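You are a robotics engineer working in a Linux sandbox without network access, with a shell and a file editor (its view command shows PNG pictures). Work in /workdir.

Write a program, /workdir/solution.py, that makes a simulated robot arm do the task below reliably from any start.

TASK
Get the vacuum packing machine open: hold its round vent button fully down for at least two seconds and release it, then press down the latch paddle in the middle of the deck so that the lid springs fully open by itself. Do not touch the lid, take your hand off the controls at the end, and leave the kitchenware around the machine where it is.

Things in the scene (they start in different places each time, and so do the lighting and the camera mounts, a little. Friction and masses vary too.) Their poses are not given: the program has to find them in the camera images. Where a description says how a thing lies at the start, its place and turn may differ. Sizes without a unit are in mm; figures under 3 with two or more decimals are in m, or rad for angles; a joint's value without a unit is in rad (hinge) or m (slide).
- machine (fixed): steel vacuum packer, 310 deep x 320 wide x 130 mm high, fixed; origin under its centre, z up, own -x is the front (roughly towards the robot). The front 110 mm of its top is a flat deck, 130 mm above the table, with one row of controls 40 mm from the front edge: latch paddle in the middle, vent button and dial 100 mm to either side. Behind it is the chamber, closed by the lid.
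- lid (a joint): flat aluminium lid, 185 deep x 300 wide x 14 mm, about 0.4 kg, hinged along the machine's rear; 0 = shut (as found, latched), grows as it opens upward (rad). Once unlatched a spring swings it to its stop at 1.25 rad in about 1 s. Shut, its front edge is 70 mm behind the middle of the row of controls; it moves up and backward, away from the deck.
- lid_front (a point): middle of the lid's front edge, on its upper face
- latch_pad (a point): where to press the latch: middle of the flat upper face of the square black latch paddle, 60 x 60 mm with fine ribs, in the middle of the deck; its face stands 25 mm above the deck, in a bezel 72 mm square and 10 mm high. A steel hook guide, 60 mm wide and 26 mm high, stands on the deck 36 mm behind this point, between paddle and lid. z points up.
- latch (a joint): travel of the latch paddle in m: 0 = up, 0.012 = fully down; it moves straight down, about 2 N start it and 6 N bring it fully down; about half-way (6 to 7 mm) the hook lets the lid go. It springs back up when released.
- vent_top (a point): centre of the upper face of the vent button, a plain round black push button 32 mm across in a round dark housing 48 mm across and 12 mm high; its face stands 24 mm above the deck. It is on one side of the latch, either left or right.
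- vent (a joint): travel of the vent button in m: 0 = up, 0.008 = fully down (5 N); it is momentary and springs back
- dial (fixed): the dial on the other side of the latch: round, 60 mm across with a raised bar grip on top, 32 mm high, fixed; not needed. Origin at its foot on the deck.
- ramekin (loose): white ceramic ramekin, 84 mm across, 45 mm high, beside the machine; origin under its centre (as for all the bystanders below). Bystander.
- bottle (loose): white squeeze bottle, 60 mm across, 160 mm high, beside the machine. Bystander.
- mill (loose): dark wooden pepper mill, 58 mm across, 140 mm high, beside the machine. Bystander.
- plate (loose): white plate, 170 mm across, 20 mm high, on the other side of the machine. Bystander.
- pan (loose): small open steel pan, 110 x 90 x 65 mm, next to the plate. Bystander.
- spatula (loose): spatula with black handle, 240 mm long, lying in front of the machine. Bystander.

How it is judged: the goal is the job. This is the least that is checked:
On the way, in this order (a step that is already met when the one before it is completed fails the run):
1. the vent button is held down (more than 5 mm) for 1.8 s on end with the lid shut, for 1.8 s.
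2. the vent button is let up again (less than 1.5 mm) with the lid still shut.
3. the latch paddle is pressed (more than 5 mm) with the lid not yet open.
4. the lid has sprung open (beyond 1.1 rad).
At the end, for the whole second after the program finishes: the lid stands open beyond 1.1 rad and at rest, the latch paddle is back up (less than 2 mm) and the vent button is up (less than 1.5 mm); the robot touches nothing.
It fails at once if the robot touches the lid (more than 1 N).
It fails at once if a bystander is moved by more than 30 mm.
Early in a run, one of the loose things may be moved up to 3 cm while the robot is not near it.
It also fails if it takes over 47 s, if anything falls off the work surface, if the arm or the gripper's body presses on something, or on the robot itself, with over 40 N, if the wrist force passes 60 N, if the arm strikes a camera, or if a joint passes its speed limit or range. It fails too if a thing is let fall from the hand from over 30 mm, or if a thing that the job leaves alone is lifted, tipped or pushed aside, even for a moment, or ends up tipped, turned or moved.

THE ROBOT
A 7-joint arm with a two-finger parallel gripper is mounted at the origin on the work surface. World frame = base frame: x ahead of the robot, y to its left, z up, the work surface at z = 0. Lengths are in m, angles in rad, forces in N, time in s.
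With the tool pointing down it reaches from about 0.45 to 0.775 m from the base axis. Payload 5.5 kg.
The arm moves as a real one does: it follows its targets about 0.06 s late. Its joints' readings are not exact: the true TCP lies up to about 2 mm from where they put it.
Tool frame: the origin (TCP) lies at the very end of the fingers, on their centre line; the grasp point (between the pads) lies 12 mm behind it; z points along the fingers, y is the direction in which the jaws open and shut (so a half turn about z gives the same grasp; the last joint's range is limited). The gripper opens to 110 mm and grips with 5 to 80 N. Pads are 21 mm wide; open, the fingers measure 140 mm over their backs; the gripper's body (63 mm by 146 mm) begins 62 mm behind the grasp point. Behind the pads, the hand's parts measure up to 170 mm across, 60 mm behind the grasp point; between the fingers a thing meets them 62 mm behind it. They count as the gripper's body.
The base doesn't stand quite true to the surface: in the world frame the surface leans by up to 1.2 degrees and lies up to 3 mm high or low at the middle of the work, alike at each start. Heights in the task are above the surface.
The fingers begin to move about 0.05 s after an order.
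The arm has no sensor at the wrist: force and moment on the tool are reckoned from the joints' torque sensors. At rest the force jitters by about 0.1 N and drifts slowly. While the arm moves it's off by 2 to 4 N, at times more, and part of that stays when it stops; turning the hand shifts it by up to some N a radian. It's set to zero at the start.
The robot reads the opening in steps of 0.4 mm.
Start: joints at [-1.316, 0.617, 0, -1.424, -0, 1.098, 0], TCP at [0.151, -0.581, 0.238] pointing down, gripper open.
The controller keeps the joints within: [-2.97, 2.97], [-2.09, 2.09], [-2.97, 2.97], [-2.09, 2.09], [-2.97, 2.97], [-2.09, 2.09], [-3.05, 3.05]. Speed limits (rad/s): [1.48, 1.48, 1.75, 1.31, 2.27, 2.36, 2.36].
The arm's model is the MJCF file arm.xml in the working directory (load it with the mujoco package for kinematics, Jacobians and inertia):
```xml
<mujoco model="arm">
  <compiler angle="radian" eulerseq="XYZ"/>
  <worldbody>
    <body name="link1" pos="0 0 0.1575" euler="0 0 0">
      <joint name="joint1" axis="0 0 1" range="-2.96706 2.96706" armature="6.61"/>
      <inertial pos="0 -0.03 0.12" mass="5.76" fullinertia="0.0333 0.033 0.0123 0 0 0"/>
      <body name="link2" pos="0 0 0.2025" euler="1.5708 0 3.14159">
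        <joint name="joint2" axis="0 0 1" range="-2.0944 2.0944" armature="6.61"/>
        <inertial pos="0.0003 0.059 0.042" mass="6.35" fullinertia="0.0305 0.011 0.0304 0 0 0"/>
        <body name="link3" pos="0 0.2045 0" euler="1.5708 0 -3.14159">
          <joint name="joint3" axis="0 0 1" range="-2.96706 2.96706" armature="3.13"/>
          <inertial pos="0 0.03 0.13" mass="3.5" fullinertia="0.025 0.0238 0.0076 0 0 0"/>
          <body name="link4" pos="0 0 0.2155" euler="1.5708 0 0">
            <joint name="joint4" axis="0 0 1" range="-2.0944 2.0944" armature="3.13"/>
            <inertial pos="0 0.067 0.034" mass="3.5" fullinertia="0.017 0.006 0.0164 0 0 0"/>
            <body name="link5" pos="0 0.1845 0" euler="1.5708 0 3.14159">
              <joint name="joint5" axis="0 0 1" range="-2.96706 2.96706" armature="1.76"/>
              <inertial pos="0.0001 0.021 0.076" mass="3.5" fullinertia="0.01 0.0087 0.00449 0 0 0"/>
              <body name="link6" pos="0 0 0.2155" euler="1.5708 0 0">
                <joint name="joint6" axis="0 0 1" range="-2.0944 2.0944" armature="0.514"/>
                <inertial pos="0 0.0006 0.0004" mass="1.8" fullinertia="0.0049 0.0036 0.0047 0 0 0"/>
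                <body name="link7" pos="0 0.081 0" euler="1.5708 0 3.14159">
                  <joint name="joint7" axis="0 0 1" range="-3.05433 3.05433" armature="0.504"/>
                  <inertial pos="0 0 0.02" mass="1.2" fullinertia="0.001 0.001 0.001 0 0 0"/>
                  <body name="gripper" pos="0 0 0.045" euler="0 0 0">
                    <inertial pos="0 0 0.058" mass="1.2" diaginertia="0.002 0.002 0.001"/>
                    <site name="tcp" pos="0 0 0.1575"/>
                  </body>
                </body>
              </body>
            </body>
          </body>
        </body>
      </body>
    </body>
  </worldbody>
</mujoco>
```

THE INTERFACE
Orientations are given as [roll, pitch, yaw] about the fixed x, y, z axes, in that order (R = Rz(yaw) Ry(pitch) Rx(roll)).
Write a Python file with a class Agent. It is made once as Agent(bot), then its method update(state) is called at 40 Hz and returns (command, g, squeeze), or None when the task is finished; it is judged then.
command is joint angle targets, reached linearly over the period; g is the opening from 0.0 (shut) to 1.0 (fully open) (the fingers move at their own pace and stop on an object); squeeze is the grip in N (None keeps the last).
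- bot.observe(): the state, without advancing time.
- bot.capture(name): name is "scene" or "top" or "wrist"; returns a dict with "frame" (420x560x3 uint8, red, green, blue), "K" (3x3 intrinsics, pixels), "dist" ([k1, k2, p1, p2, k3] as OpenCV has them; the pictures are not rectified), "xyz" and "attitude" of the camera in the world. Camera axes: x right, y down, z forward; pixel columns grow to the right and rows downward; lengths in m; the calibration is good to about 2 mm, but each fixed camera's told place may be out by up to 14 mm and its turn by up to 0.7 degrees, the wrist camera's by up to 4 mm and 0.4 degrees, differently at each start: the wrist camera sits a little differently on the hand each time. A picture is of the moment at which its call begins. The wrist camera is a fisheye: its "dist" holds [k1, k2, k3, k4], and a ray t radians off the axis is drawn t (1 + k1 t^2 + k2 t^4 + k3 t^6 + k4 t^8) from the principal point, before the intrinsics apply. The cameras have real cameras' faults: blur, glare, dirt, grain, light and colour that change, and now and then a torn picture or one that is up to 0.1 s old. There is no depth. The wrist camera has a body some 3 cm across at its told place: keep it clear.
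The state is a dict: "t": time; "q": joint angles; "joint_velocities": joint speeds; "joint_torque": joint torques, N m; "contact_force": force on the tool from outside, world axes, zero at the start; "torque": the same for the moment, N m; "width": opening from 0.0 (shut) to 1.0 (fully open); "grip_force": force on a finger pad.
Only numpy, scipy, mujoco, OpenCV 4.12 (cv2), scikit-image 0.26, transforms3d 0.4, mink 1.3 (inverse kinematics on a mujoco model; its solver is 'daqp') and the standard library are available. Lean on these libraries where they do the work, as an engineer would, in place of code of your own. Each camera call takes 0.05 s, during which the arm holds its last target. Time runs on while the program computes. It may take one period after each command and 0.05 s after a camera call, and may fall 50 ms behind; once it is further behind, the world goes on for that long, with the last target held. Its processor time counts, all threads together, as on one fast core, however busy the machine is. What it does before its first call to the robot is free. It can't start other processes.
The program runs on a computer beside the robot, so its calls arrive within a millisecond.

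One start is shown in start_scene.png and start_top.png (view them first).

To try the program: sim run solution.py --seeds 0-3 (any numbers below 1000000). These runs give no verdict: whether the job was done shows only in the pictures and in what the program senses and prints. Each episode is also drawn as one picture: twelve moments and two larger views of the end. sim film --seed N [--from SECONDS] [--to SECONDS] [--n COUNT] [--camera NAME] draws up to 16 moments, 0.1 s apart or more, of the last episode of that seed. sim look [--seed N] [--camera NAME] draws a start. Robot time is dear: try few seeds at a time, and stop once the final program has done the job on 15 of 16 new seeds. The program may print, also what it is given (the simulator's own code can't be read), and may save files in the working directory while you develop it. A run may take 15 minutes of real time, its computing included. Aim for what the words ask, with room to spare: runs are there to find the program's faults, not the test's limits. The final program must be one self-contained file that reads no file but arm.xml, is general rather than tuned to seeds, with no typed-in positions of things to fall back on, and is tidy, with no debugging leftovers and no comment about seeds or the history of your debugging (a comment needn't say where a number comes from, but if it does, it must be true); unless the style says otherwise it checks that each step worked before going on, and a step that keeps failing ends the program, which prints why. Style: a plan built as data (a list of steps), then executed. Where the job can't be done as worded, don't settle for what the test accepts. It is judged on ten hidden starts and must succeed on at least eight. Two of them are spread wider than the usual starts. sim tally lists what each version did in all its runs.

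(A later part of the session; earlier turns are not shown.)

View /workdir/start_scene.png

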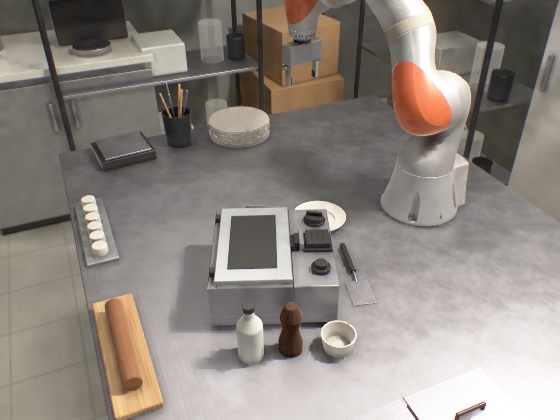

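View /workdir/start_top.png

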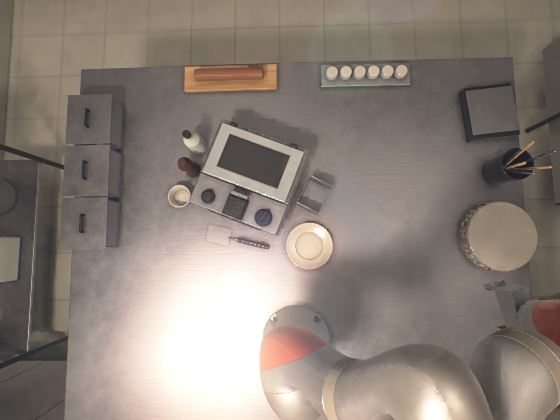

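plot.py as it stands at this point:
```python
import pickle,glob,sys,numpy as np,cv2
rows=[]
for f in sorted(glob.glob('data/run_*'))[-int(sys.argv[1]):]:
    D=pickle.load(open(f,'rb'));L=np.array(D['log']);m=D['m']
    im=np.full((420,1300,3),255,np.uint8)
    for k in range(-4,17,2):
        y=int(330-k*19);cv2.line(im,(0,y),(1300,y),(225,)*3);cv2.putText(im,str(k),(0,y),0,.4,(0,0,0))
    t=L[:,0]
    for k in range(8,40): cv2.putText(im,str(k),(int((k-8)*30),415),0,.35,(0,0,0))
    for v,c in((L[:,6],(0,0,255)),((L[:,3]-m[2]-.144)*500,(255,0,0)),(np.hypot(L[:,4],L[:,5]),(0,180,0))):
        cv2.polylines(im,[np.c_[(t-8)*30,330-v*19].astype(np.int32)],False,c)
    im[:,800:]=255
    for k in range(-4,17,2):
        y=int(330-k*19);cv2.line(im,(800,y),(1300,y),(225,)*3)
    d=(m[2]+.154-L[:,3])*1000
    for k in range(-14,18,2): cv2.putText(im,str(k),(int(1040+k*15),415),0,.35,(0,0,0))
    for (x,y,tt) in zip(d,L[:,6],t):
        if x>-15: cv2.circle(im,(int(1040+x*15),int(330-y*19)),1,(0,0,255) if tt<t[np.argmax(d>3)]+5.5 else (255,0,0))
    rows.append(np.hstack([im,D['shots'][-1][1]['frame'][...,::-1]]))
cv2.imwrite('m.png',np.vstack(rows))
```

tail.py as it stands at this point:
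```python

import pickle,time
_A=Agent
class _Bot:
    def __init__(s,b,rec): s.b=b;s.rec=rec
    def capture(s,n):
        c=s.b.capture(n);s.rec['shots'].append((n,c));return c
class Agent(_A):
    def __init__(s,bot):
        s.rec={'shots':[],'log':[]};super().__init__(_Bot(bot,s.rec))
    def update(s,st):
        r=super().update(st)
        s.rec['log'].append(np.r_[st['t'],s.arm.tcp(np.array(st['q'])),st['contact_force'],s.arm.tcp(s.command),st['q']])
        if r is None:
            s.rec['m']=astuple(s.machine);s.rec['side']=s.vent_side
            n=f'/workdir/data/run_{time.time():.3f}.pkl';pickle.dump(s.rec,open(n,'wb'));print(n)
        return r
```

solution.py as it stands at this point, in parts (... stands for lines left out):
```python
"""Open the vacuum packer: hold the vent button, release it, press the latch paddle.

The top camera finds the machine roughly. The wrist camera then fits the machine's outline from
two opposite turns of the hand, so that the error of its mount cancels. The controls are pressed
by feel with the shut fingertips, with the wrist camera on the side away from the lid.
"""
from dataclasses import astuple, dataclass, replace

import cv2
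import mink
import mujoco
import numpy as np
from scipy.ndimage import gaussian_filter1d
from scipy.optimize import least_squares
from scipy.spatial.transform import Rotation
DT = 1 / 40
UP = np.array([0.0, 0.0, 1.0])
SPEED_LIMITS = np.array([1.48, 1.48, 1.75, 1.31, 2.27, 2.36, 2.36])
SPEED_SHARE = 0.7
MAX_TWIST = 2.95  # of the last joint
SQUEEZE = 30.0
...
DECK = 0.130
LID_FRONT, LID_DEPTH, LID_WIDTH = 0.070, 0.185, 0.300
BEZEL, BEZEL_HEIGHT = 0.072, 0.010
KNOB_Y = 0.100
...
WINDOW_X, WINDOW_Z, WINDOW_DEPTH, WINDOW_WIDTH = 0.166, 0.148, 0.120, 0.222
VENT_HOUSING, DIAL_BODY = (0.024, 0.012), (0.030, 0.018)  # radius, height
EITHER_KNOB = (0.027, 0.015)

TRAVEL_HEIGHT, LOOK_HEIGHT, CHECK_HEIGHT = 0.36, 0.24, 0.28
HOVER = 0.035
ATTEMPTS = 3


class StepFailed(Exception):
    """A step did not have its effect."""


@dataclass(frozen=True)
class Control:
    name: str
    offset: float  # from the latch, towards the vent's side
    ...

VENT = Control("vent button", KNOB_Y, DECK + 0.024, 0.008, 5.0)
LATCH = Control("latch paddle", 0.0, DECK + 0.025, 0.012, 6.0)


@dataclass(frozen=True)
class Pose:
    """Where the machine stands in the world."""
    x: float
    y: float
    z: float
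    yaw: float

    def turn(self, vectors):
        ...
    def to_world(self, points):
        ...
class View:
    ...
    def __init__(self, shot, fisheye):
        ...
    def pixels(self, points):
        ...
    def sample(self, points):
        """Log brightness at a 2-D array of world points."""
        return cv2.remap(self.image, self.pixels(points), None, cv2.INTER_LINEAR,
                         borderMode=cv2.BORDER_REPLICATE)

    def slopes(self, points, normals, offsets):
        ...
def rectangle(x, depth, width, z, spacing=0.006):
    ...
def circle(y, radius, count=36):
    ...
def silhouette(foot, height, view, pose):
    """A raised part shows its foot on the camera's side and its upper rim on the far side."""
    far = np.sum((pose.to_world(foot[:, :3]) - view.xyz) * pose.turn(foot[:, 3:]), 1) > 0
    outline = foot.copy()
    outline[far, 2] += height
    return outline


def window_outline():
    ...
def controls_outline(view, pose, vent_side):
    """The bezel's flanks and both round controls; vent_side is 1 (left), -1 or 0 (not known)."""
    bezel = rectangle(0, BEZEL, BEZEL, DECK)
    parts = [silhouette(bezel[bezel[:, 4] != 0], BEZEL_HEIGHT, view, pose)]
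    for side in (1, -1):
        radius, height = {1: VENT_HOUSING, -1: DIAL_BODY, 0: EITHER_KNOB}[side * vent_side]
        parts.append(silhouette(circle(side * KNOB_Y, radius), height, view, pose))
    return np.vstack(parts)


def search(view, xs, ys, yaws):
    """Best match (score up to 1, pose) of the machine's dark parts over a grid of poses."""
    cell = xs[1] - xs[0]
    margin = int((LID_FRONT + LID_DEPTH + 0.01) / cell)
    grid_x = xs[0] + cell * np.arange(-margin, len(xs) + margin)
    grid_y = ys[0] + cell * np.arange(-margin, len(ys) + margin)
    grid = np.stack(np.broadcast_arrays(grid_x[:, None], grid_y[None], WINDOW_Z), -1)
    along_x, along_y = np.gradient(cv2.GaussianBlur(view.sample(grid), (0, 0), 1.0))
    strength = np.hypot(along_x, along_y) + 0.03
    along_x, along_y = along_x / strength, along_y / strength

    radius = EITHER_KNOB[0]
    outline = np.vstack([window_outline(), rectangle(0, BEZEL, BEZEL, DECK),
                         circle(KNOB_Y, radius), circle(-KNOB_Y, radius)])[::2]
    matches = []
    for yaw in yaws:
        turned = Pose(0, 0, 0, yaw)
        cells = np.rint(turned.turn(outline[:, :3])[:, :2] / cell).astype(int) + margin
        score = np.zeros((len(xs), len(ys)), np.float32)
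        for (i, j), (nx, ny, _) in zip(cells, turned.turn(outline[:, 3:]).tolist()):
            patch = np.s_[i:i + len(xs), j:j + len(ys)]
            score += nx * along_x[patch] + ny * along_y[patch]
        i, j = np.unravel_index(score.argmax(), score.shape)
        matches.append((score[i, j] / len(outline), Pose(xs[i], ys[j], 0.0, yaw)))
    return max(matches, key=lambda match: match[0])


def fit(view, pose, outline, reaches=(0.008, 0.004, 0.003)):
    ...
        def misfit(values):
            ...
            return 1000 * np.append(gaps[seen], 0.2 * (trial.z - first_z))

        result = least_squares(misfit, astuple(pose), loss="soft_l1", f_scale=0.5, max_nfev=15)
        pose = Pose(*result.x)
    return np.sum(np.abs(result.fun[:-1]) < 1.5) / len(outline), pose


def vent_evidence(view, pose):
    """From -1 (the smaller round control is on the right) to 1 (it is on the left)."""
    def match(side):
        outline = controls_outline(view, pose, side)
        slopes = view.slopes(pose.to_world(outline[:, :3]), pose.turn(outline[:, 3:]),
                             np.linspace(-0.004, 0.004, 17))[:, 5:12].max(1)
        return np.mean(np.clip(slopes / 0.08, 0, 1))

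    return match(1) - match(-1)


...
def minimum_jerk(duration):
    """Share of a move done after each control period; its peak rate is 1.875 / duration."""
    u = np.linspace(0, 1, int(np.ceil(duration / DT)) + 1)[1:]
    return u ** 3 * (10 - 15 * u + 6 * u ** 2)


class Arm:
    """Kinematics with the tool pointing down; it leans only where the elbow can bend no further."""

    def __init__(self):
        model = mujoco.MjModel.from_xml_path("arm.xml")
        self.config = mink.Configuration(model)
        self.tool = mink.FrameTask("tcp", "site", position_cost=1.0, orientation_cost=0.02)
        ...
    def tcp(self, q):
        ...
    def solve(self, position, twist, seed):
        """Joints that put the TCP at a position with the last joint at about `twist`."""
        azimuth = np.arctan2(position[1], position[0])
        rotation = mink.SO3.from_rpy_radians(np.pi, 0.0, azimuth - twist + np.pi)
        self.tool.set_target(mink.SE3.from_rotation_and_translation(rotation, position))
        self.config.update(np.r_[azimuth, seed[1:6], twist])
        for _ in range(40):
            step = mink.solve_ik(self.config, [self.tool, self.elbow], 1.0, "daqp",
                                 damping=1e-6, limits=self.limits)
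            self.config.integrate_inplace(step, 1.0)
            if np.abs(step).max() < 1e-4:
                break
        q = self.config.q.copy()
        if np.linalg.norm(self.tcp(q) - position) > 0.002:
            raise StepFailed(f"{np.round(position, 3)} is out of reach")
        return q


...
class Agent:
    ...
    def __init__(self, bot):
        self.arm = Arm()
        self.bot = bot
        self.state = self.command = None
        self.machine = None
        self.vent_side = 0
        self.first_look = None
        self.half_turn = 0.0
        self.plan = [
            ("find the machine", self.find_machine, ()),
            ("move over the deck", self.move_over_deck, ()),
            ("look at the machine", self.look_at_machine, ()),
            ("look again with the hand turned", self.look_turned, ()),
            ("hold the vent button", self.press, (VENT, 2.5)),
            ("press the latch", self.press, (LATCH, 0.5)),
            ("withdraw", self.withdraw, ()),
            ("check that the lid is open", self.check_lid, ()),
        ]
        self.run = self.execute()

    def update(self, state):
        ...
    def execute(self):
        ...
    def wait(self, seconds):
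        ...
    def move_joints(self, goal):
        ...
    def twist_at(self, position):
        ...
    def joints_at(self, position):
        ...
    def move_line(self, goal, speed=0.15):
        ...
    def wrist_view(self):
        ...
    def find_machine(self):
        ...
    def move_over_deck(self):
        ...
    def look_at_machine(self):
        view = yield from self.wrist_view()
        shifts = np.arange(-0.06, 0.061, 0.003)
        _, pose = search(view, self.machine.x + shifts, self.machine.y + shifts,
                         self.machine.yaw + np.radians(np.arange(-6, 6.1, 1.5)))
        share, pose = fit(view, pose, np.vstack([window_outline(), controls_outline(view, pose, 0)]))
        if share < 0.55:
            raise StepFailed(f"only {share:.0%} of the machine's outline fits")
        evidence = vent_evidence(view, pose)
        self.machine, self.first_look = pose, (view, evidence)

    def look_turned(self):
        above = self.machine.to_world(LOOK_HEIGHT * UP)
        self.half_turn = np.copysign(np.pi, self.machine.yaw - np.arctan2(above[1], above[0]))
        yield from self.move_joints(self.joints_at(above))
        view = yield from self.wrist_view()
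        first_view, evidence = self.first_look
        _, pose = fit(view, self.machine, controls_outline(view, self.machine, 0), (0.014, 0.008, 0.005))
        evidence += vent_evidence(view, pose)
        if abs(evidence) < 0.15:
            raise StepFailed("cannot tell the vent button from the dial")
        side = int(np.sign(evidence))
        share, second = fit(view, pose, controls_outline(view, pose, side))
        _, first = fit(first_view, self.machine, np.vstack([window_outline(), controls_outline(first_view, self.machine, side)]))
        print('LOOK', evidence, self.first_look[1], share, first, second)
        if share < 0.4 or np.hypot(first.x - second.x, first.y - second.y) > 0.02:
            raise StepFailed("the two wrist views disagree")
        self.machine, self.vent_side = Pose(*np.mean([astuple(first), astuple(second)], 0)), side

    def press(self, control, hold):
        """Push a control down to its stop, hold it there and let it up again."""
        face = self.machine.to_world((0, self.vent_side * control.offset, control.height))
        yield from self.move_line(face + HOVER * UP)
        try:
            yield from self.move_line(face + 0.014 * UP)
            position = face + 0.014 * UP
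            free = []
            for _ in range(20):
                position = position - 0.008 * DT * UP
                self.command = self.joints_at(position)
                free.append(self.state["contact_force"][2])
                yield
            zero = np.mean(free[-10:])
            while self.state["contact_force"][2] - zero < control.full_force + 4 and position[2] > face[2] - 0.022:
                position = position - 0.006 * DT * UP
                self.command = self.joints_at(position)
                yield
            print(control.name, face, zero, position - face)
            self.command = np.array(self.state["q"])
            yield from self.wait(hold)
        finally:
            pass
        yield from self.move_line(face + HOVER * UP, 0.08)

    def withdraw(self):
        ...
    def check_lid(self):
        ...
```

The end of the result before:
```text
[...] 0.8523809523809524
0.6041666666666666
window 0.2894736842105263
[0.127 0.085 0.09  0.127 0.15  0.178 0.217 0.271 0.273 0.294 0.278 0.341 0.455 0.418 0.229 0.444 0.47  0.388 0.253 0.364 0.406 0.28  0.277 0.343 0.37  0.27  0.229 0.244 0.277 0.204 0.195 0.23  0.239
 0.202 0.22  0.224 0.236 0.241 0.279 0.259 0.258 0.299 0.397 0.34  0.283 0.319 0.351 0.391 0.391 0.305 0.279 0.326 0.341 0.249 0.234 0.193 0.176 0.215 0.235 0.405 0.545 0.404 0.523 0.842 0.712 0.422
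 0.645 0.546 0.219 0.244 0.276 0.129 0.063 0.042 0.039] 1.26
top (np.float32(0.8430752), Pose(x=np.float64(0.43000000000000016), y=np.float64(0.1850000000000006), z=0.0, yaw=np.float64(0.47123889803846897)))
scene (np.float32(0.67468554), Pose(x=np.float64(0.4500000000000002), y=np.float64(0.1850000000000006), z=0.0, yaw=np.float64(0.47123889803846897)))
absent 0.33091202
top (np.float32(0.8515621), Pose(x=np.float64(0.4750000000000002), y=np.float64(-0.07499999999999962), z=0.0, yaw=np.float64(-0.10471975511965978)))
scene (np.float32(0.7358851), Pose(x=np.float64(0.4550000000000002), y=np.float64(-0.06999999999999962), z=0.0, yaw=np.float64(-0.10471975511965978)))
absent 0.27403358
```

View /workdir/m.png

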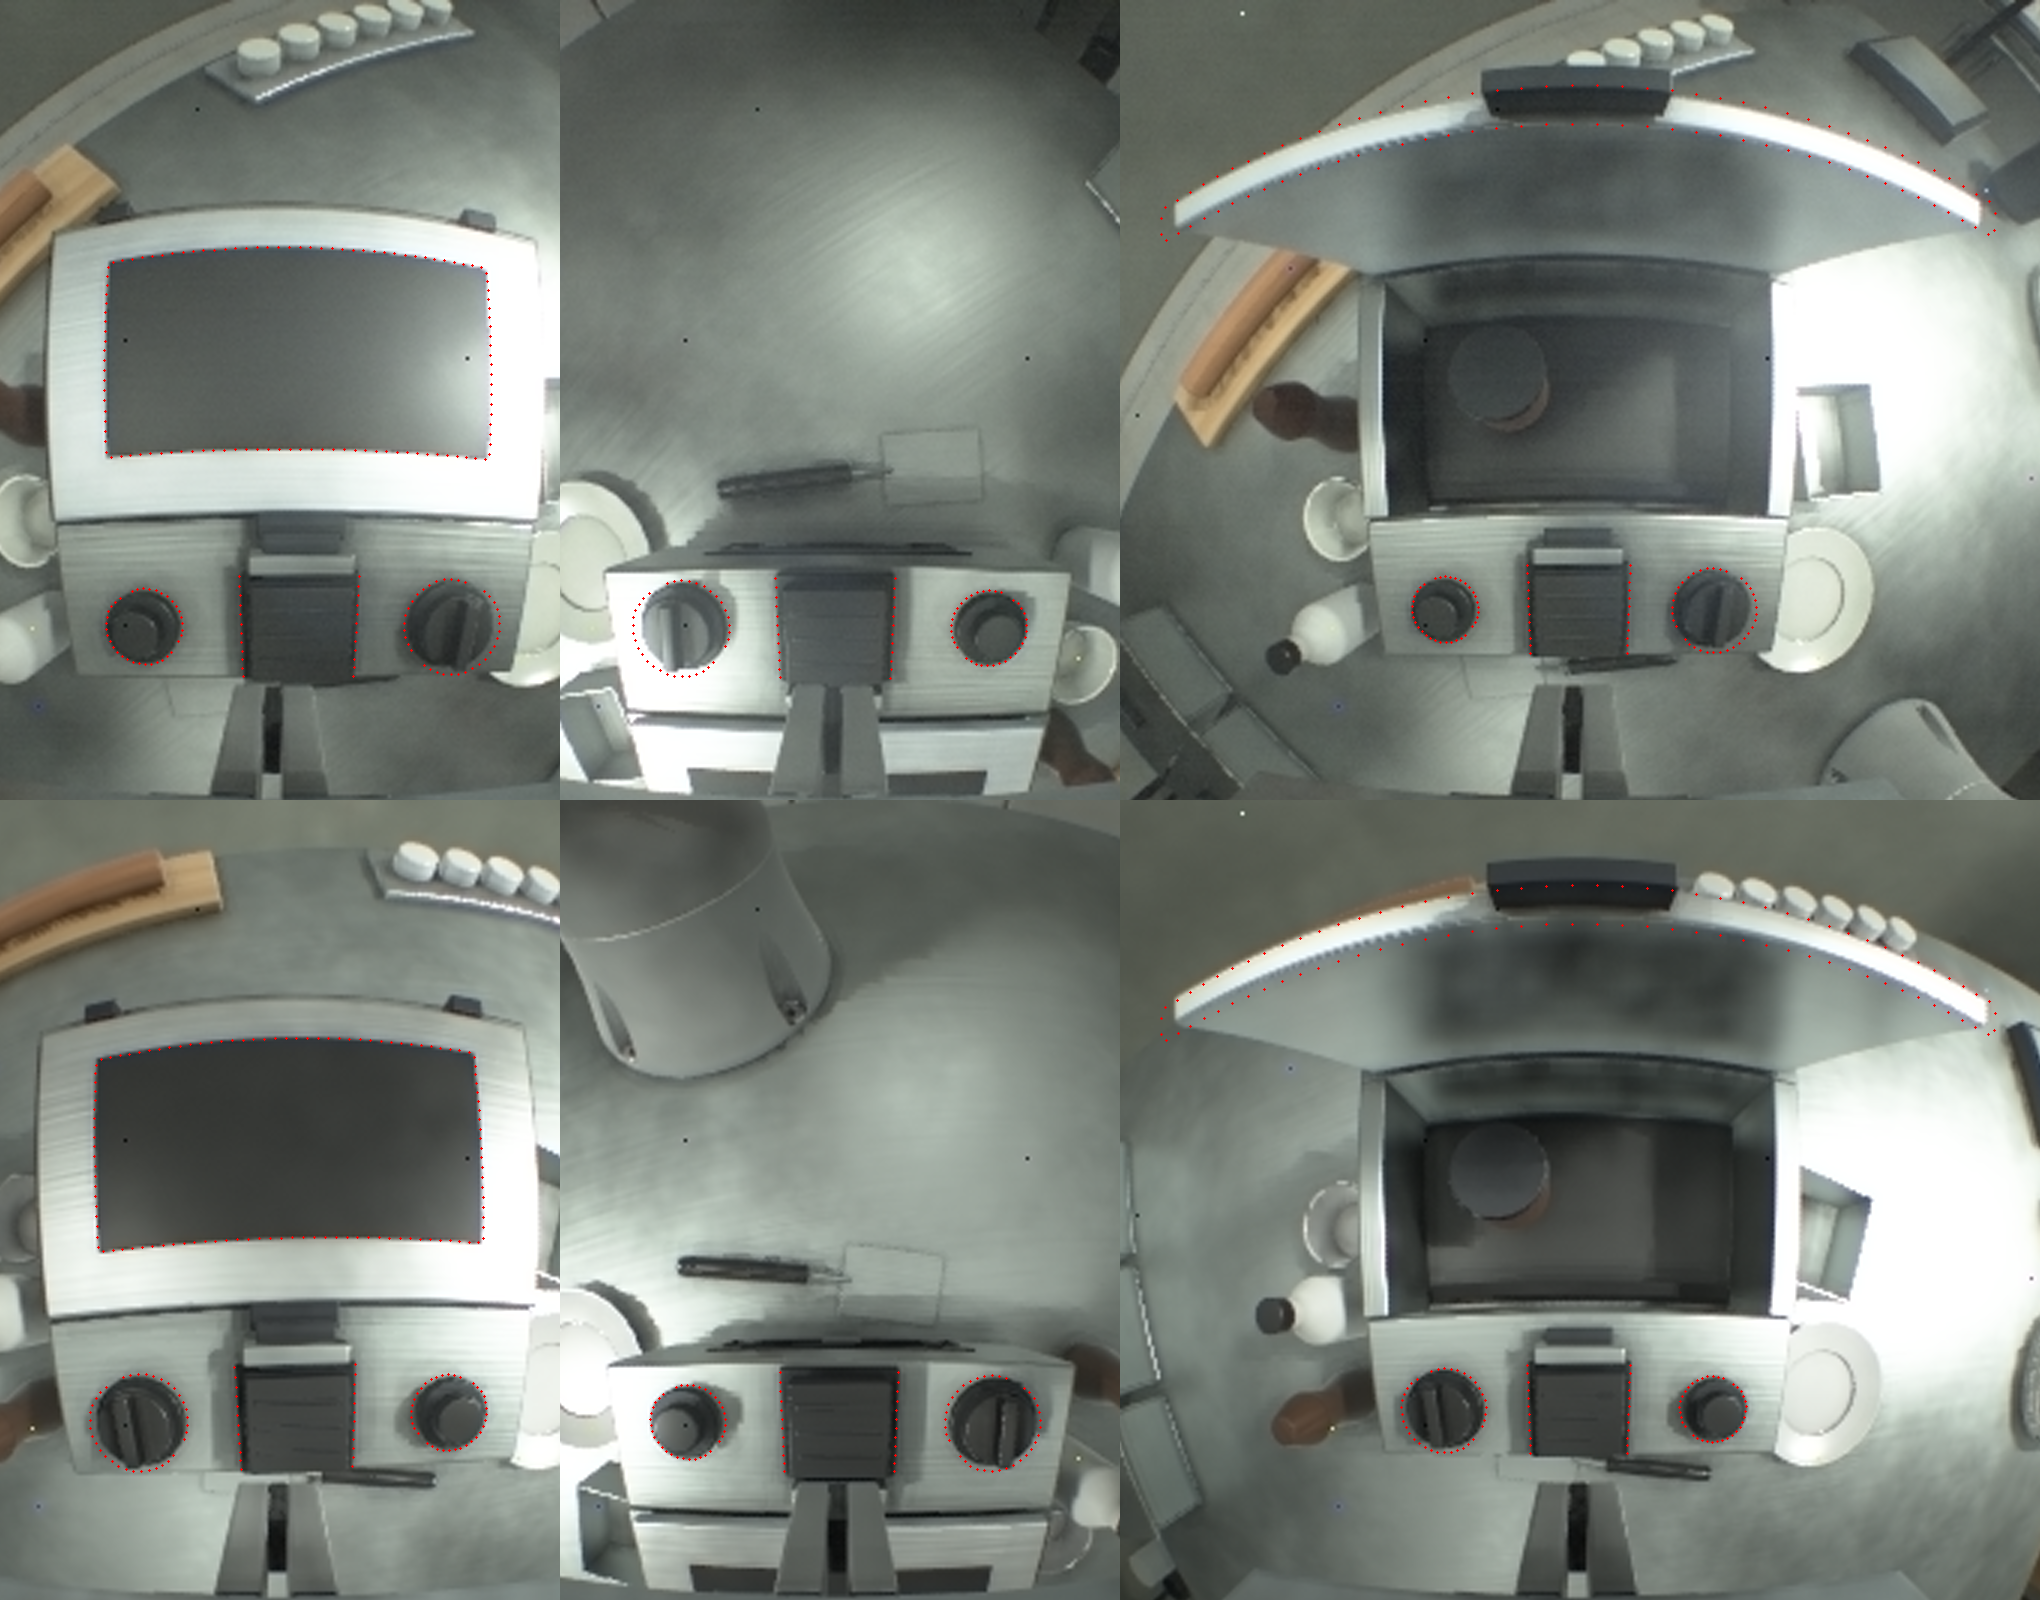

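```bash
cd /workdir; cat > solution.py <<'E'
"""Open the vacuum packer: hold the vent button, release it, press the latch paddle.

A fixed camera finds the machine roughly. The wrist camera then fits the machine's outline at two
opposite turns of the hand, so that the error of its mount cancels. The controls are pressed by
feel with the shut fingertips, the wrist camera on the side away from the lid.
"""
from collections import Counter
from dataclasses import astuple, dataclass
from typing import Callable, Optional

import cv2
import mink
import mujoco
import numpy as np
from scipy.ndimage import gaussian_filter1d
from scipy.optimize import least_squares
from scipy.spatial.transform import Rotation

DT = 1 / 40
UP = np.array([0.0, 0.0, 1.0])
ATTEMPTS = 3

# The robot.
SPEED_LIMITS = np.array([1.48, 1.48, 1.75, 1.31, 2.27, 2.36, 2.36])
SPEED_SHARE = 0.7
MAX_TWIST = 2.95  # of the last joint
SHUT, SQUEEZE = 0.0, 30.0
TRAVEL_HEIGHT, LOOK_HEIGHT, CHECK_HEIGHT = 0.36, 0.24, 0.28

# Pressing.
HOVER = 0.035  # above a control's face, for moving sideways
FEEL_FROM, TARE_UNTIL = 0.013, 0.009  # above the face: the force is zeroed between these heights
PRESS_SPEED = 0.006
EXTRA_FORCE = 5.0  # beyond a control's own force; more than the force reading's error
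HOLD_GAIN = 0.00008  # m/s per N
STOP_TOLERANCE = 0.008  # on the height at which a control reaches its stop

# The machine. Its frame has the origin on the table under the latch paddle and x towards the lid.
DECK = 0.130
LID_FRONT, LID_DEPTH, LID_WIDTH, LID_THICKNESS = 0.070, 0.185, 0.300, 0.014
LID_OPEN = 1.1
BEZEL, BEZEL_HEIGHT = 0.072, 0.010
KNOB_Y = 0.100
# The lid's dark window and the heights of the hinge and the dial's rim are estimated from pictures.
WINDOW_X, WINDOW_Z, WINDOW_DEPTH, WINDOW_WIDTH = 0.166, 0.148, 0.120, 0.222
HINGE = np.array([LID_FRONT + LID_DEPTH, 0.0, 0.141])
VENT_HOUSING, DIAL_RIM, EITHER_KNOB = (0.024, 0.012), (0.030, 0.008), (0.027, 0.010)  # radius, height


class StepFailed(Exception):
    """A step did not have its effect."""


@dataclass(frozen=True)
class Step:
    name: str
    action: Callable
    arguments: tuple = ()
    retry_from: Optional[str] = None  # the step to go back to on failure, if not this one


@dataclass(frozen=True)
class Control:
    offset: float  # from the latch, towards the vent's side
    height: float
    stroke: float
    force: float


VENT = Control(offset=KNOB_Y, height=DECK + 0.024, stroke=0.008, force=5.0)
LATCH = Control(offset=0.0, height=DECK + 0.025, stroke=0.012, force=6.0)


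@dataclass(frozen=True)
class Pose:
    """Where the machine stands in the world."""
    x: float
    y: float
    z: float
    yaw: float

    def turn(self, vectors):
        return np.asarray(vectors) @ Rotation.from_euler("z", self.yaw).as_matrix().T

    def to_world(self, points):
        return self.turn(points) + (self.x, self.y, self.z)


# ---------------------------------------------------------------- outlines
# An outline is an array of rows (point, normal) in the machine's frame. Normals point out of the
# part; on the black parts that is from dark to light.

def rectangle(x, depth, width, z, spacing=0.006):
    rows = []
    for sign in (-1, 1):
        rows += [(x + sign * depth / 2, s - width / 2, z, sign, 0, 0)
                 for s in np.arange(spacing / 2, width, spacing)]
        rows += [(x + s - depth / 2, sign * width / 2, z, 0, sign, 0)
                 for s in np.arange(spacing / 2, depth, spacing)]
    return np.array(rows)


def circle(y, radius, count=36):
    angles = np.linspace(0, 2 * np.pi, count, endpoint=False)
    normals = np.stack([np.cos(angles), np.sin(angles), np.zeros(count)], 1)
    return np.hstack([(0, y, DECK) + radius * normals, normals])


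def silhouette(foot, height, view, pose):
    """A raised part shows its foot on the camera's side and its upper rim on the far side."""
    far = np.sum((pose.to_world(foot[:, :3]) - view.xyz) * pose.turn(foot[:, 3:]), 1) > 0
    outline = foot.copy()
    outline[far, 2] += height
    return outline


def window_outline():
    return rectangle(WINDOW_X, WINDOW_DEPTH, WINDOW_WIDTH, WINDOW_Z)


def controls_outline(view, pose, vent_side):
    """The bezel's flanks and both round controls; vent_side is 1 (left), -1 or 0 (not known)."""
    bezel = rectangle(0, BEZEL, BEZEL, DECK)
    parts = [silhouette(bezel[bezel[:, 4] != 0], BEZEL_HEIGHT, view, pose)]
    for side in (1, -1):
        radius, height = {1: VENT_HOUSING, -1: DIAL_RIM, 0: EITHER_KNOB}[side * vent_side]
        parts.append(silhouette(circle(side * KNOB_Y, radius), height, view, pose))
    return np.vstack(parts)


def machine_outline(view, pose, vent_side):
    return np.vstack([window_outline(), controls_outline(view, pose, vent_side)])


def lid_front_outline(angle):
    """The narrow front face of the lid when it is open by an angle."""
    face = rectangle(0, LID_THICKNESS, LID_WIDTH, LID_DEPTH)
    turn = Rotation.from_euler("y", angle - np.pi / 2)
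    return np.hstack([HINGE + turn.apply(face[:, :3]), turn.apply(face[:, 3:])])


# ---------------------------------------------------------------- vision

class View:
    """What a still camera sees, to be sampled at points of the world."""

    def __init__(self, bot, camera):
        shots = [bot.capture(camera) for _ in range(3)]
        # The median outvotes a torn picture.
        gray = np.median([cv2.cvtColor(shot["frame"], cv2.COLOR_RGB2GRAY) for shot in shots], axis=0)
        self.image = np.log(gray + 20).astype(np.float32)
        self.K, self.dist, self.xyz = (np.array(shots[-1][key], float) for key in ("K", "dist", "xyz"))
        self.R = Rotation.from_euler("xyz", shots[-1]["attitude"]).as_matrix()
        self.fisheye = camera == "wrist"

    def sample(self, points):
        """Log brightness at a 2-D array of world points."""
        local = ((points - self.xyz) @ self.R).reshape(-1, 1, 3)
        if self.fisheye:
            pixels = cv2.fisheye.distortPoints(local[..., :2] / local[..., 2:], self.K, self.dist)
        else:
            pixels = cv2.projectPoints(local, np.zeros(3), np.zeros(3), self.K, self.dist)[0]
        pixels = pixels.reshape(*points.shape[:-1], 2).astype(np.float32)
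        return cv2.remap(self.image, pixels, None, cv2.INTER_LINEAR, borderMode=cv2.BORDER_REPLICATE)

    def slopes(self, pose, outline, offsets):
        """Rise in log brightness per mm along each of an outline's normals, at even offsets."""
        points, normals = pose.to_world(outline[:, :3]), pose.turn(outline[:, 3:])
        profiles = self.sample(points[:, None] + offsets[:, None] * normals[:, None])
        step = 1000 * (offsets[1] - offsets[0])
        return gaussian_filter1d(profiles, 1 / step, axis=1, order=1, mode="nearest") / step


def search(view, xs, ys, yaws):
    """Best match (score up to 1, pose) of the machine's dark parts over a grid of poses."""
    cell = xs[1] - xs[0]
    margin = int((LID_FRONT + LID_DEPTH + 0.01) / cell)
    grid_x = xs[0] + cell * np.arange(-margin, len(xs) + margin)
    grid_y = ys[0] + cell * np.arange(-margin, len(ys) + margin)
    grid = np.stack(np.broadcast_arrays(grid_x[:, None], grid_y[None], WINDOW_Z), -1)
    along_x, along_y = np.gradient(cv2.GaussianBlur(view.sample(grid), (0, 0), 1.0))
    strength = np.hypot(along_x, along_y) + 0.03
    along_x, along_y = along_x / strength, along_y / strength

    outline = np.vstack([window_outline(), rectangle(0, BEZEL, BEZEL, DECK),
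                         circle(KNOB_Y, EITHER_KNOB[0]), circle(-KNOB_Y, EITHER_KNOB[0])])[::2]
    matches = []
    for yaw in yaws:
        turned = Pose(0, 0, 0, yaw)
        cells = np.rint(turned.turn(outline[:, :3])[:, :2] / cell).astype(int) + margin
        score = np.zeros((len(xs), len(ys)), np.float32)
        for (i, j), (nx, ny, _) in zip(cells, turned.turn(outline[:, 3:]).tolist()):
            patch = np.s_[i:i + len(xs), j:j + len(ys)]
            score += nx * along_x[patch] + ny * along_y[patch]
        i, j = np.unravel_index(score.argmax(), score.shape)
        matches.append((score[i, j] / len(outline), Pose(xs[i], ys[j], 0.0, yaw)))
    return max(matches, key=lambda match: match[0])


def fit(view, pose, outline, reaches=(0.008, 0.004, 0.003)):
    """Fit a dark outline to the nearest edges. Returns the share of it that fits, and the pose."""
    first_z = pose.z
    for reach in reaches:
        offsets = np.arange(-reach, reach + 1e-6, 0.00025)
        slopes = view.slopes(pose, outline, offsets)
        edges = outline[:, :3] + offsets[slopes.argmax(1), None] * outline[:, 3:]
        rays = pose.to_world(edges) - view.xyz
        seen = slopes.max(1) > 0.02

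        def misfit_mm(values):
            trial = Pose(*values)
            points = trial.to_world(outline[:, :3])
            hits = view.xyz + rays * ((points[:, 2] - view.xyz[2]) / rays[:, 2])[:, None]
            gaps = np.sum((hits - points) * trial.turn(outline[:, 3:]), 1)
            return 1000 * np.append(gaps[seen], 0.2 * (trial.z - first_z))

        result = least_squares(misfit_mm, astuple(pose), loss="soft_l1", f_scale=0.5, max_nfev=15)
        pose = Pose(*result.x)
    return np.sum(np.abs(result.fun[:-1]) < 1.5) / len(outline), pose


def edge_score(view, pose, outline, dark=True):
    """From 0 to 1: how much of an outline lies within 1.5 mm of a clear edge."""
    slopes = view.slopes(pose, outline, np.linspace(-0.004, 0.004, 17))[:, 5:12]
    strongest = (slopes if dark else np.abs(slopes)).max(1)
    return np.mean(np.clip(strongest / 0.08, 0, 1))


def vent_evidence(view, pose):
    """Positive if the smaller round control is on the left, negative if on the right."""
    left, right = (edge_score(view, pose, controls_outline(view, pose, side)) for side in (1, -1))
    return left - right


def lid_angle(view, pose):
    """Best match (score up to 1, angle) of the lid's front face."""
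    return max((edge_score(view, pose, lid_front_outline(angle), dark=False), angle)
               for angle in np.arange(0.0, 1.45, 0.01))


# ---------------------------------------------------------------- kinematics

def minimum_jerk(duration):
    """Share of a move done after each control period; its peak rate is 1.875 / duration."""
    u = np.linspace(0, 1, int(np.ceil(duration / DT)) + 1)[1:]
    return u ** 3 * (10 - 15 * u + 6 * u ** 2)


class Arm:
    """Kinematics with the tool pointing down; it leans only where the elbow can bend no further."""

    def __init__(self):
        model = mujoco.MjModel.from_xml_path("arm.xml")
        self.config = mink.Configuration(model)
        self.tool = mink.FrameTask("tcp", "site", position_cost=1.0, orientation_cost=0.02)
        self.elbow = mink.PostureTask(model, cost=[0, 0, 0.1, 0, 0, 0, 0])
        self.elbow.set_target(np.zeros(7))
        self.limits = [mink.ConfigurationLimit(model, min_distance_from_limits=0.05)]

    def tcp(self, q):
        self.config.update(q)
        return self.config.get_transform_frame_to_world("tcp", "site").translation().copy()

    def solve(self, position, twist, near):
        """Joints close to `near` that put the TCP at a position with the last joint at `twist`."""
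        azimuth = np.arctan2(position[1], position[0])
        rotation = mink.SO3.from_rpy_radians(np.pi, 0.0, azimuth - twist + np.pi)
        self.tool.set_target(mink.SE3.from_rotation_and_translation(rotation, position))
        self.config.update(np.r_[azimuth, near[1:6], twist])
        for _ in range(40):
            step = mink.solve_ik(self.config, [self.tool, self.elbow], 1.0, "daqp",
                                 damping=1e-6, limits=self.limits)
            self.config.integrate_inplace(step, 1.0)
            if np.abs(step).max() < 1e-4:
                break
        q = self.config.q.copy()
        if np.linalg.norm(self.tcp(q) - position) > 0.002:
            raise StepFailed(f"{np.round(position, 3)} is out of reach")
        return q


# ---------------------------------------------------------------- the job

class Agent:
    """Executes a plan. Each step's action is a generator that yields once per control period."""

    def __init__(self, bot):
        self.arm = Arm()
        self.bot = bot
        self.state = None
        self.command = None  # joint targets
        self.target = None  # where those put the TCP
        self.half_turn = 0.0  # 0: wrist camera on the lid's side; plus or minus pi: away from it
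        self.look_height = LOOK_HEIGHT
        self.machine = None
        self.first_view = None
        self.vent_side = 0
        plan = [
            Step("find the machine", self.find_machine),
            Step("move over the deck", self.move_over_deck),
            Step("look at the machine", self.look_at_machine),
            Step("locate the controls", self.locate_controls),
            Step("hold and release the vent button", self.press, (VENT, 2.5)),
            Step("press the latch paddle", self.press, (LATCH, 0.4)),
            Step("withdraw", self.withdraw),
            Step("see the lid unlatched", self.check_unlatched, retry_from="press the latch paddle"),
            Step("see the lid fully open", self.check_open),
        ]
        self.run = self.execute(plan)

    def update(self, state):
        self.state = state
        if self.command is None:
            self.set_joints(np.array(state["q"], float))
        try:
            next(self.run)
        except StopIteration:
            return None
        return self.command, SHUT, SQUEEZE

    def execute(self, plan):
        names = [step.name for step in plan]
        failures = Counter()
        index = 0
        while index < len(plan):
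            step = plan[index]
            try:
                yield from step.action(*step.arguments)
                index += 1
            except StepFailed as reason:
                failures[step.name] += 1
                if failures[step.name] == ATTEMPTS:
                    print(f"Stopped: could not {step.name}: {reason}.")
                    return
                print(f"Could not {step.name}: {reason}. Trying again.")
                index = names.index(step.retry_from or step.name)
        print("Done.")

    # ---- motion

    def wait(self, seconds):
        for _ in range(round(seconds / DT)):
            yield

    def set_joints(self, q):
        self.command, self.target = q, self.arm.tcp(q)

    def set_target(self, position):
        self.command, self.target = self.joints_at(position), position

    def joints_at(self, position):
        """Joints with the jaws along the row of controls, as nearly as the last joint allows."""
        twist = np.arctan2(position[1], position[0]) - self.machine.yaw + self.half_turn
        return self.arm.solve(position, np.clip(twist, -MAX_TWIST, MAX_TWIST), self.command)

    def move_joints(self, goal):
        start = self.command
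        duration = np.max(1.875 * np.abs(goal - start) / (SPEED_SHARE * SPEED_LIMITS))
        for share in minimum_jerk(max(0.6, duration)):
            self.set_joints(start + share * (goal - start))
            yield

    def move_line(self, goal, speed=0.2):
        start = self.target
        for share in minimum_jerk(max(0.5, 1.875 * np.linalg.norm(goal - start) / speed)):
            self.set_target(start + share * (goal - start))
            yield

    def move_above_latch(self, height, camera_away):
        """Go over the latch, turning the wrist camera to the lid's side or away from it."""
        goal = self.machine.to_world(height * UP)
        shorter_way = self.machine.yaw - np.arctan2(goal[1], goal[0])
        self.half_turn = np.copysign(np.pi, shorter_way) if camera_away else 0.0
        yield from self.move_joints(self.joints_at(goal))

    def wrist_view(self):
        yield from self.wait(0.3)
        return View(self.bot, "wrist")

    def look_failed(self, reason):
        """The next look is from higher up, which shifts glare and shadows."""
        self.look_height += 0.03
        return StepFailed(reason)

    # ---- steps

    def find_machine(self):
        for camera in ("top", "scene"):
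            score, pose = search(View(self.bot, camera), np.arange(0.28, 0.80, 0.005),
                                 np.arange(-0.48, 0.48, 0.005), np.radians(np.arange(-75, 76, 3)))
            yield
            if score > 0.5:
                self.machine = pose
                return
        raise StepFailed("neither fixed camera shows it")

    def move_over_deck(self):
        raised = np.r_[self.target[:2], TRAVEL_HEIGHT]
        yield from self.move_joints(self.arm.solve(raised, self.command[6], self.command))
        yield from self.move_above_latch(TRAVEL_HEIGHT, camera_away=False)

    def look_at_machine(self):
        yield from self.move_above_latch(self.look_height, camera_away=False)
        view = yield from self.wrist_view()
        shifts = np.arange(-0.06, 0.061, 0.003)
        _, pose = search(view, self.machine.x + shifts, self.machine.y + shifts,
                         self.machine.yaw + np.radians(np.arange(-6, 6.1, 1.5)))
        share, pose = fit(view, pose, machine_outline(view, pose, 0))
        if share < 0.5:
            raise self.look_failed(f"only {share:.0%} of its outline fits")
        self.machine, self.first_view = pose, view

    def locate_controls(self):
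        """Look again with the hand turned half round, and combine the two views."""
        yield from self.move_above_latch(self.look_height, camera_away=True)
        view = yield from self.wrist_view()
        first_view, first = self.first_view, self.machine
        _, second = fit(view, first, controls_outline(view, first, 0), (0.014, 0.008, 0.005))
        evidence = vent_evidence(first_view, first) + vent_evidence(view, second)
        if abs(evidence) < 0.15:
            raise self.look_failed("the vent button cannot be told from the dial")
        side = int(np.sign(evidence))
        _, first = fit(first_view, first, machine_outline(first_view, first, side))
        share, second = fit(view, second, controls_outline(view, second, side))
        if share < 0.4 or np.hypot(first.x - second.x, first.y - second.y) > 0.022:
            raise self.look_failed("the two wrist views disagree")
        self.machine, self.vent_side = Pose(*np.mean([astuple(first), astuple(second)], 0)), side

    def press(self, control, seconds):
        """Push a control down to its stop, hold it there and let it up again."""
        if not self.half_turn:
            yield from self.move_above_latch(LOOK_HEIGHT, camera_away=True)
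        face = self.machine.to_world((0, self.vent_side * control.offset, control.height))
        yield from self.move_line(face + HOVER * UP)
        yield from self.move_line(face + FEEL_FROM * UP)
        try:
            zero = yield from self.push_to_stop(control, face[2])
            yield from self.hold_down(control, zero, seconds)
        except StepFailed:
            yield from self.move_line(face + HOVER * UP, speed=0.1)
            raise
        yield from self.move_line(face + HOVER * UP, speed=0.1)

    def push_to_stop(self, control, face_z):
        """Go down slowly until the force rises well past the spring's. Returns the force's zero."""
        free = [self.state["contact_force"][2]]
        bottom = face_z - control.stroke
        while self.state["contact_force"][2] - np.median(free) < control.force + EXTRA_FORCE:
            if self.target[2] < bottom - STOP_TOLERANCE:
                raise StepFailed("no stop was felt")
            if self.target[2] > face_z + TARE_UNTIL:
                free.append(self.state["contact_force"][2])
            self.set_target(self.target - PRESS_SPEED * DT * UP)
            yield
        # The arm lags its target: stay at the height it has reached.
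        self.set_joints(np.array(self.state["q"], float))
        if self.target[2] > bottom + STOP_TOLERANCE:
            raise StepFailed(f"it stopped {1000 * (self.target[2] - bottom):.0f} mm too high")
        return np.median(free)

    def hold_down(self, control, zero, seconds):
        """Lean on a control's stop until it has been down for the given time on end."""
        deadline = self.state["t"] + seconds + 2.0
        since = self.state["t"]
        while self.state["t"] - since < seconds:
            force = self.state["contact_force"][2] - zero
            if force < control.force:
                since = self.state["t"]
            if self.state["t"] > deadline:
                raise StepFailed("it did not stay fully down")
            self.set_target(self.target - HOLD_GAIN * (control.force + EXTRA_FORCE - force) * DT * UP)
            yield

    def withdraw(self):
        yield from self.move_line(self.machine.to_world(LOOK_HEIGHT * UP))
        yield from self.move_above_latch(CHECK_HEIGHT, camera_away=False)

    def check_unlatched(self):
        view = yield from self.wrist_view()
        share, _ = fit(view, self.machine, window_outline())
        if share > 0.75:
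            raise StepFailed("the lid is still shut")

    def check_open(self):
        view = yield from self.wrist_view()
        score, angle = lid_angle(view, self.machine)
        if score < 0.45:
            raise StepFailed("the lid's front edge is not to be seen")
        if angle < LID_OPEN:
            raise StepFailed(f"the lid stands at only {angle:.2f} rad")
        print(f"The lid stands open at {angle:.2f} rad.")
E
cat > tail.py <<'E'

import pickle,time
_A=Agent
def _spy(name,fmt):
    f=globals()[name]
    def g(*a,**k):
        r=f(*a,**k);_notes.append(name+':'+fmt(r));return r
    globals()[name]=g
_notes=[]
_spy('search',lambda r:f'{r[0]:.2f}');_spy('fit',lambda r:f'{r[0]:.2f}({r[1].x*1e3:.0f},{r[1].y*1e3:.0f},{r[1].z*1e3:.0f},{np.degrees(r[1].yaw):.0f})')
_spy('vent_evidence',lambda r:f'{r:.2f}');_spy('lid_angle',lambda r:f'{r[0]:.2f}')
class _Bot:
    def __init__(s,b,rec): s.b=b;s.rec=rec
    def capture(s,n):
        c=s.b.capture(n);s.rec['shots'].append((n,c));return c
class Agent(_A):
    def __init__(s,bot):
        s.rec={'shots':[],'log':[]};super().__init__(_Bot(bot,s.rec))
    def hold_down(s,c,zero,sec):
        F=[];t0=s.state['t']
        for _ in super().hold_down(c,zero,sec):
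            F.append(s.state['contact_force'][2]-zero);yield
        _notes.append(f"\nHOLD {s.state['t']-t0:.2f}s F min {min(F):.1f} max {max(F):.1f} end {F[-1]:.1f} dz {1e3*(s.target[2]-s.machine.z-c.height+c.stroke):.1f} r {np.hypot(*s.target[:2]):.3f}")
    def update(s,st):
        r=super().update(st)
        s.rec['log'].append(np.r_[st['t'],s.arm.tcp(np.array(st['q'])),st['contact_force'],s.arm.tcp(s.command),st['q']])
        if r is None:
            s.rec['m']=astuple(s.machine);s.rec['side']=s.vent_side
            n=f'/workdir/data/run_{time.time():.3f}.pkl';pickle.dump(s.rec,open(n,'wb'));print(' '.join(_notes))
        return r
E
cat solution.py tail.py > dev.py; sim run dev.py --seeds 11,28,45,47; python plot.py 4
```

View /workdir/m.png

```text
seed 11: ran (29.32 s, 0.07 s of it while the program computed)
  peaks (forces smoothed over 0.04 s; joint_speed as a share of its limit): {'wrist_N': 12.71, 'joint_speed': 0.7}
  printed:
    The lid stands open at 1.24 rad.
    Done.
    search:0.79 search:0.77 fit:0.80(468,123,-2,-22) fit:0.44(476,126,-2,-22) vent_evidence:0.43 vent_evidence:0.33 fit:0.91(468,124,-2,-22) fit:0.89(477,126,-1,-22) 
    HOLD 2.50s F min 5.4 max 15.1 end 9.9 dz 3.8 r 0.555 
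    HOLD 0.40s F min 6.9 max 17.1 end 8.8 dz 2.9 r 0.489 fit:0.47(492,116,-20,-23) lid_angle:0.89
seed 28: ran (30.32 s, 0.07 s of it while the program computed)
  peaks (forces smoothed over 0.04 s; joint_speed as a share of its limit): {'wrist_N': 13.79, 'joint_speed': 0.7}
  printed:
    The lid stands open at 1.26 rad.
    Done.
    search:0.86 search:0.66 fit:0.76(432,244,1,2) fit:0.48(426,242,-1,1) vent_evidence:-0.36 vent_evidence:-0.40 fit:0.95(433,243,1,2) fit:0.89(428,242,-1,2) 
    HOLD 2.50s F min 6.6 max 16.8 end 9.9 dz 1.5 r 0.456 
    HOLD 0.43s F min 7.9 max 16.8 end 9.1 dz 2.4 r 0.494 fit:0.00(430,243,-0,2) lid_angle:0.81
seed 45: ran (29.4 s, 0.07 s of it while the program computed)
  peaks (forces smoothed over 0.04 s; joint_speed as a share of its limit): {'wrist_N': 15.97, 'joint_speed': 0.7}
  printed:
    The lid stands open at 1.24 rad.
    Done.
    search:0.86 search:0.64 fit:0.73(410,90,-1,20) fit:0.49(415,95,-2,19) vent_evidence:0.31 vent_evidence:0.29 fit:0.91(409,90,-1,19) fit:0.91(413,95,-1,19) 
    HOLD 2.50s F min 6.3 max 15.3 end 10.0 dz 2.5 r 0.422 
    HOLD 0.43s F min 7.5 max 20.3 end 9.6 dz 2.0 r 0.422 fit:0.11(385,121,2,11) lid_angle:0.89
seed 47: ran (28.89 s, 0.07 s of it while the program computed)
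  peaks (forces smoothed over 0.04 s; joint_speed as a share of its limit): {'wrist_N': 13.17, 'joint_speed': 0.7}
  printed:
    The lid stands open at 1.26 rad.
    Done.
    search:0.83 search:0.76 fit:0.80(573,68,-4,-43) fit:0.40(573,71,-3,-43) vent_evidence:-0.43 vent_evidence:-0.44 fit:0.90(573,68,-3,-43) fit:0.77(574,72,-3,-44) 
    HOLD 2.50s F min 5.1 max 14.1 end 10.0 dz 3.7 r 0.504 
    HOLD 0.60s F min 4.8 max 15.2 end 8.2 dz 4.8 r 0.578 fit:0.28(581,64,-13,-44) lid_angle:0.93
seed 11 drawn, picture: /workdir/pics/film_11_11.png
seed 28 drawn, picture: /workdir/pics/film_11_28.png
seed 45 drawn, picture: /workdir/pics/film_11_45.png
seed 47 drawn, picture: /workdir/pics/film_11_47.png
4 run
```

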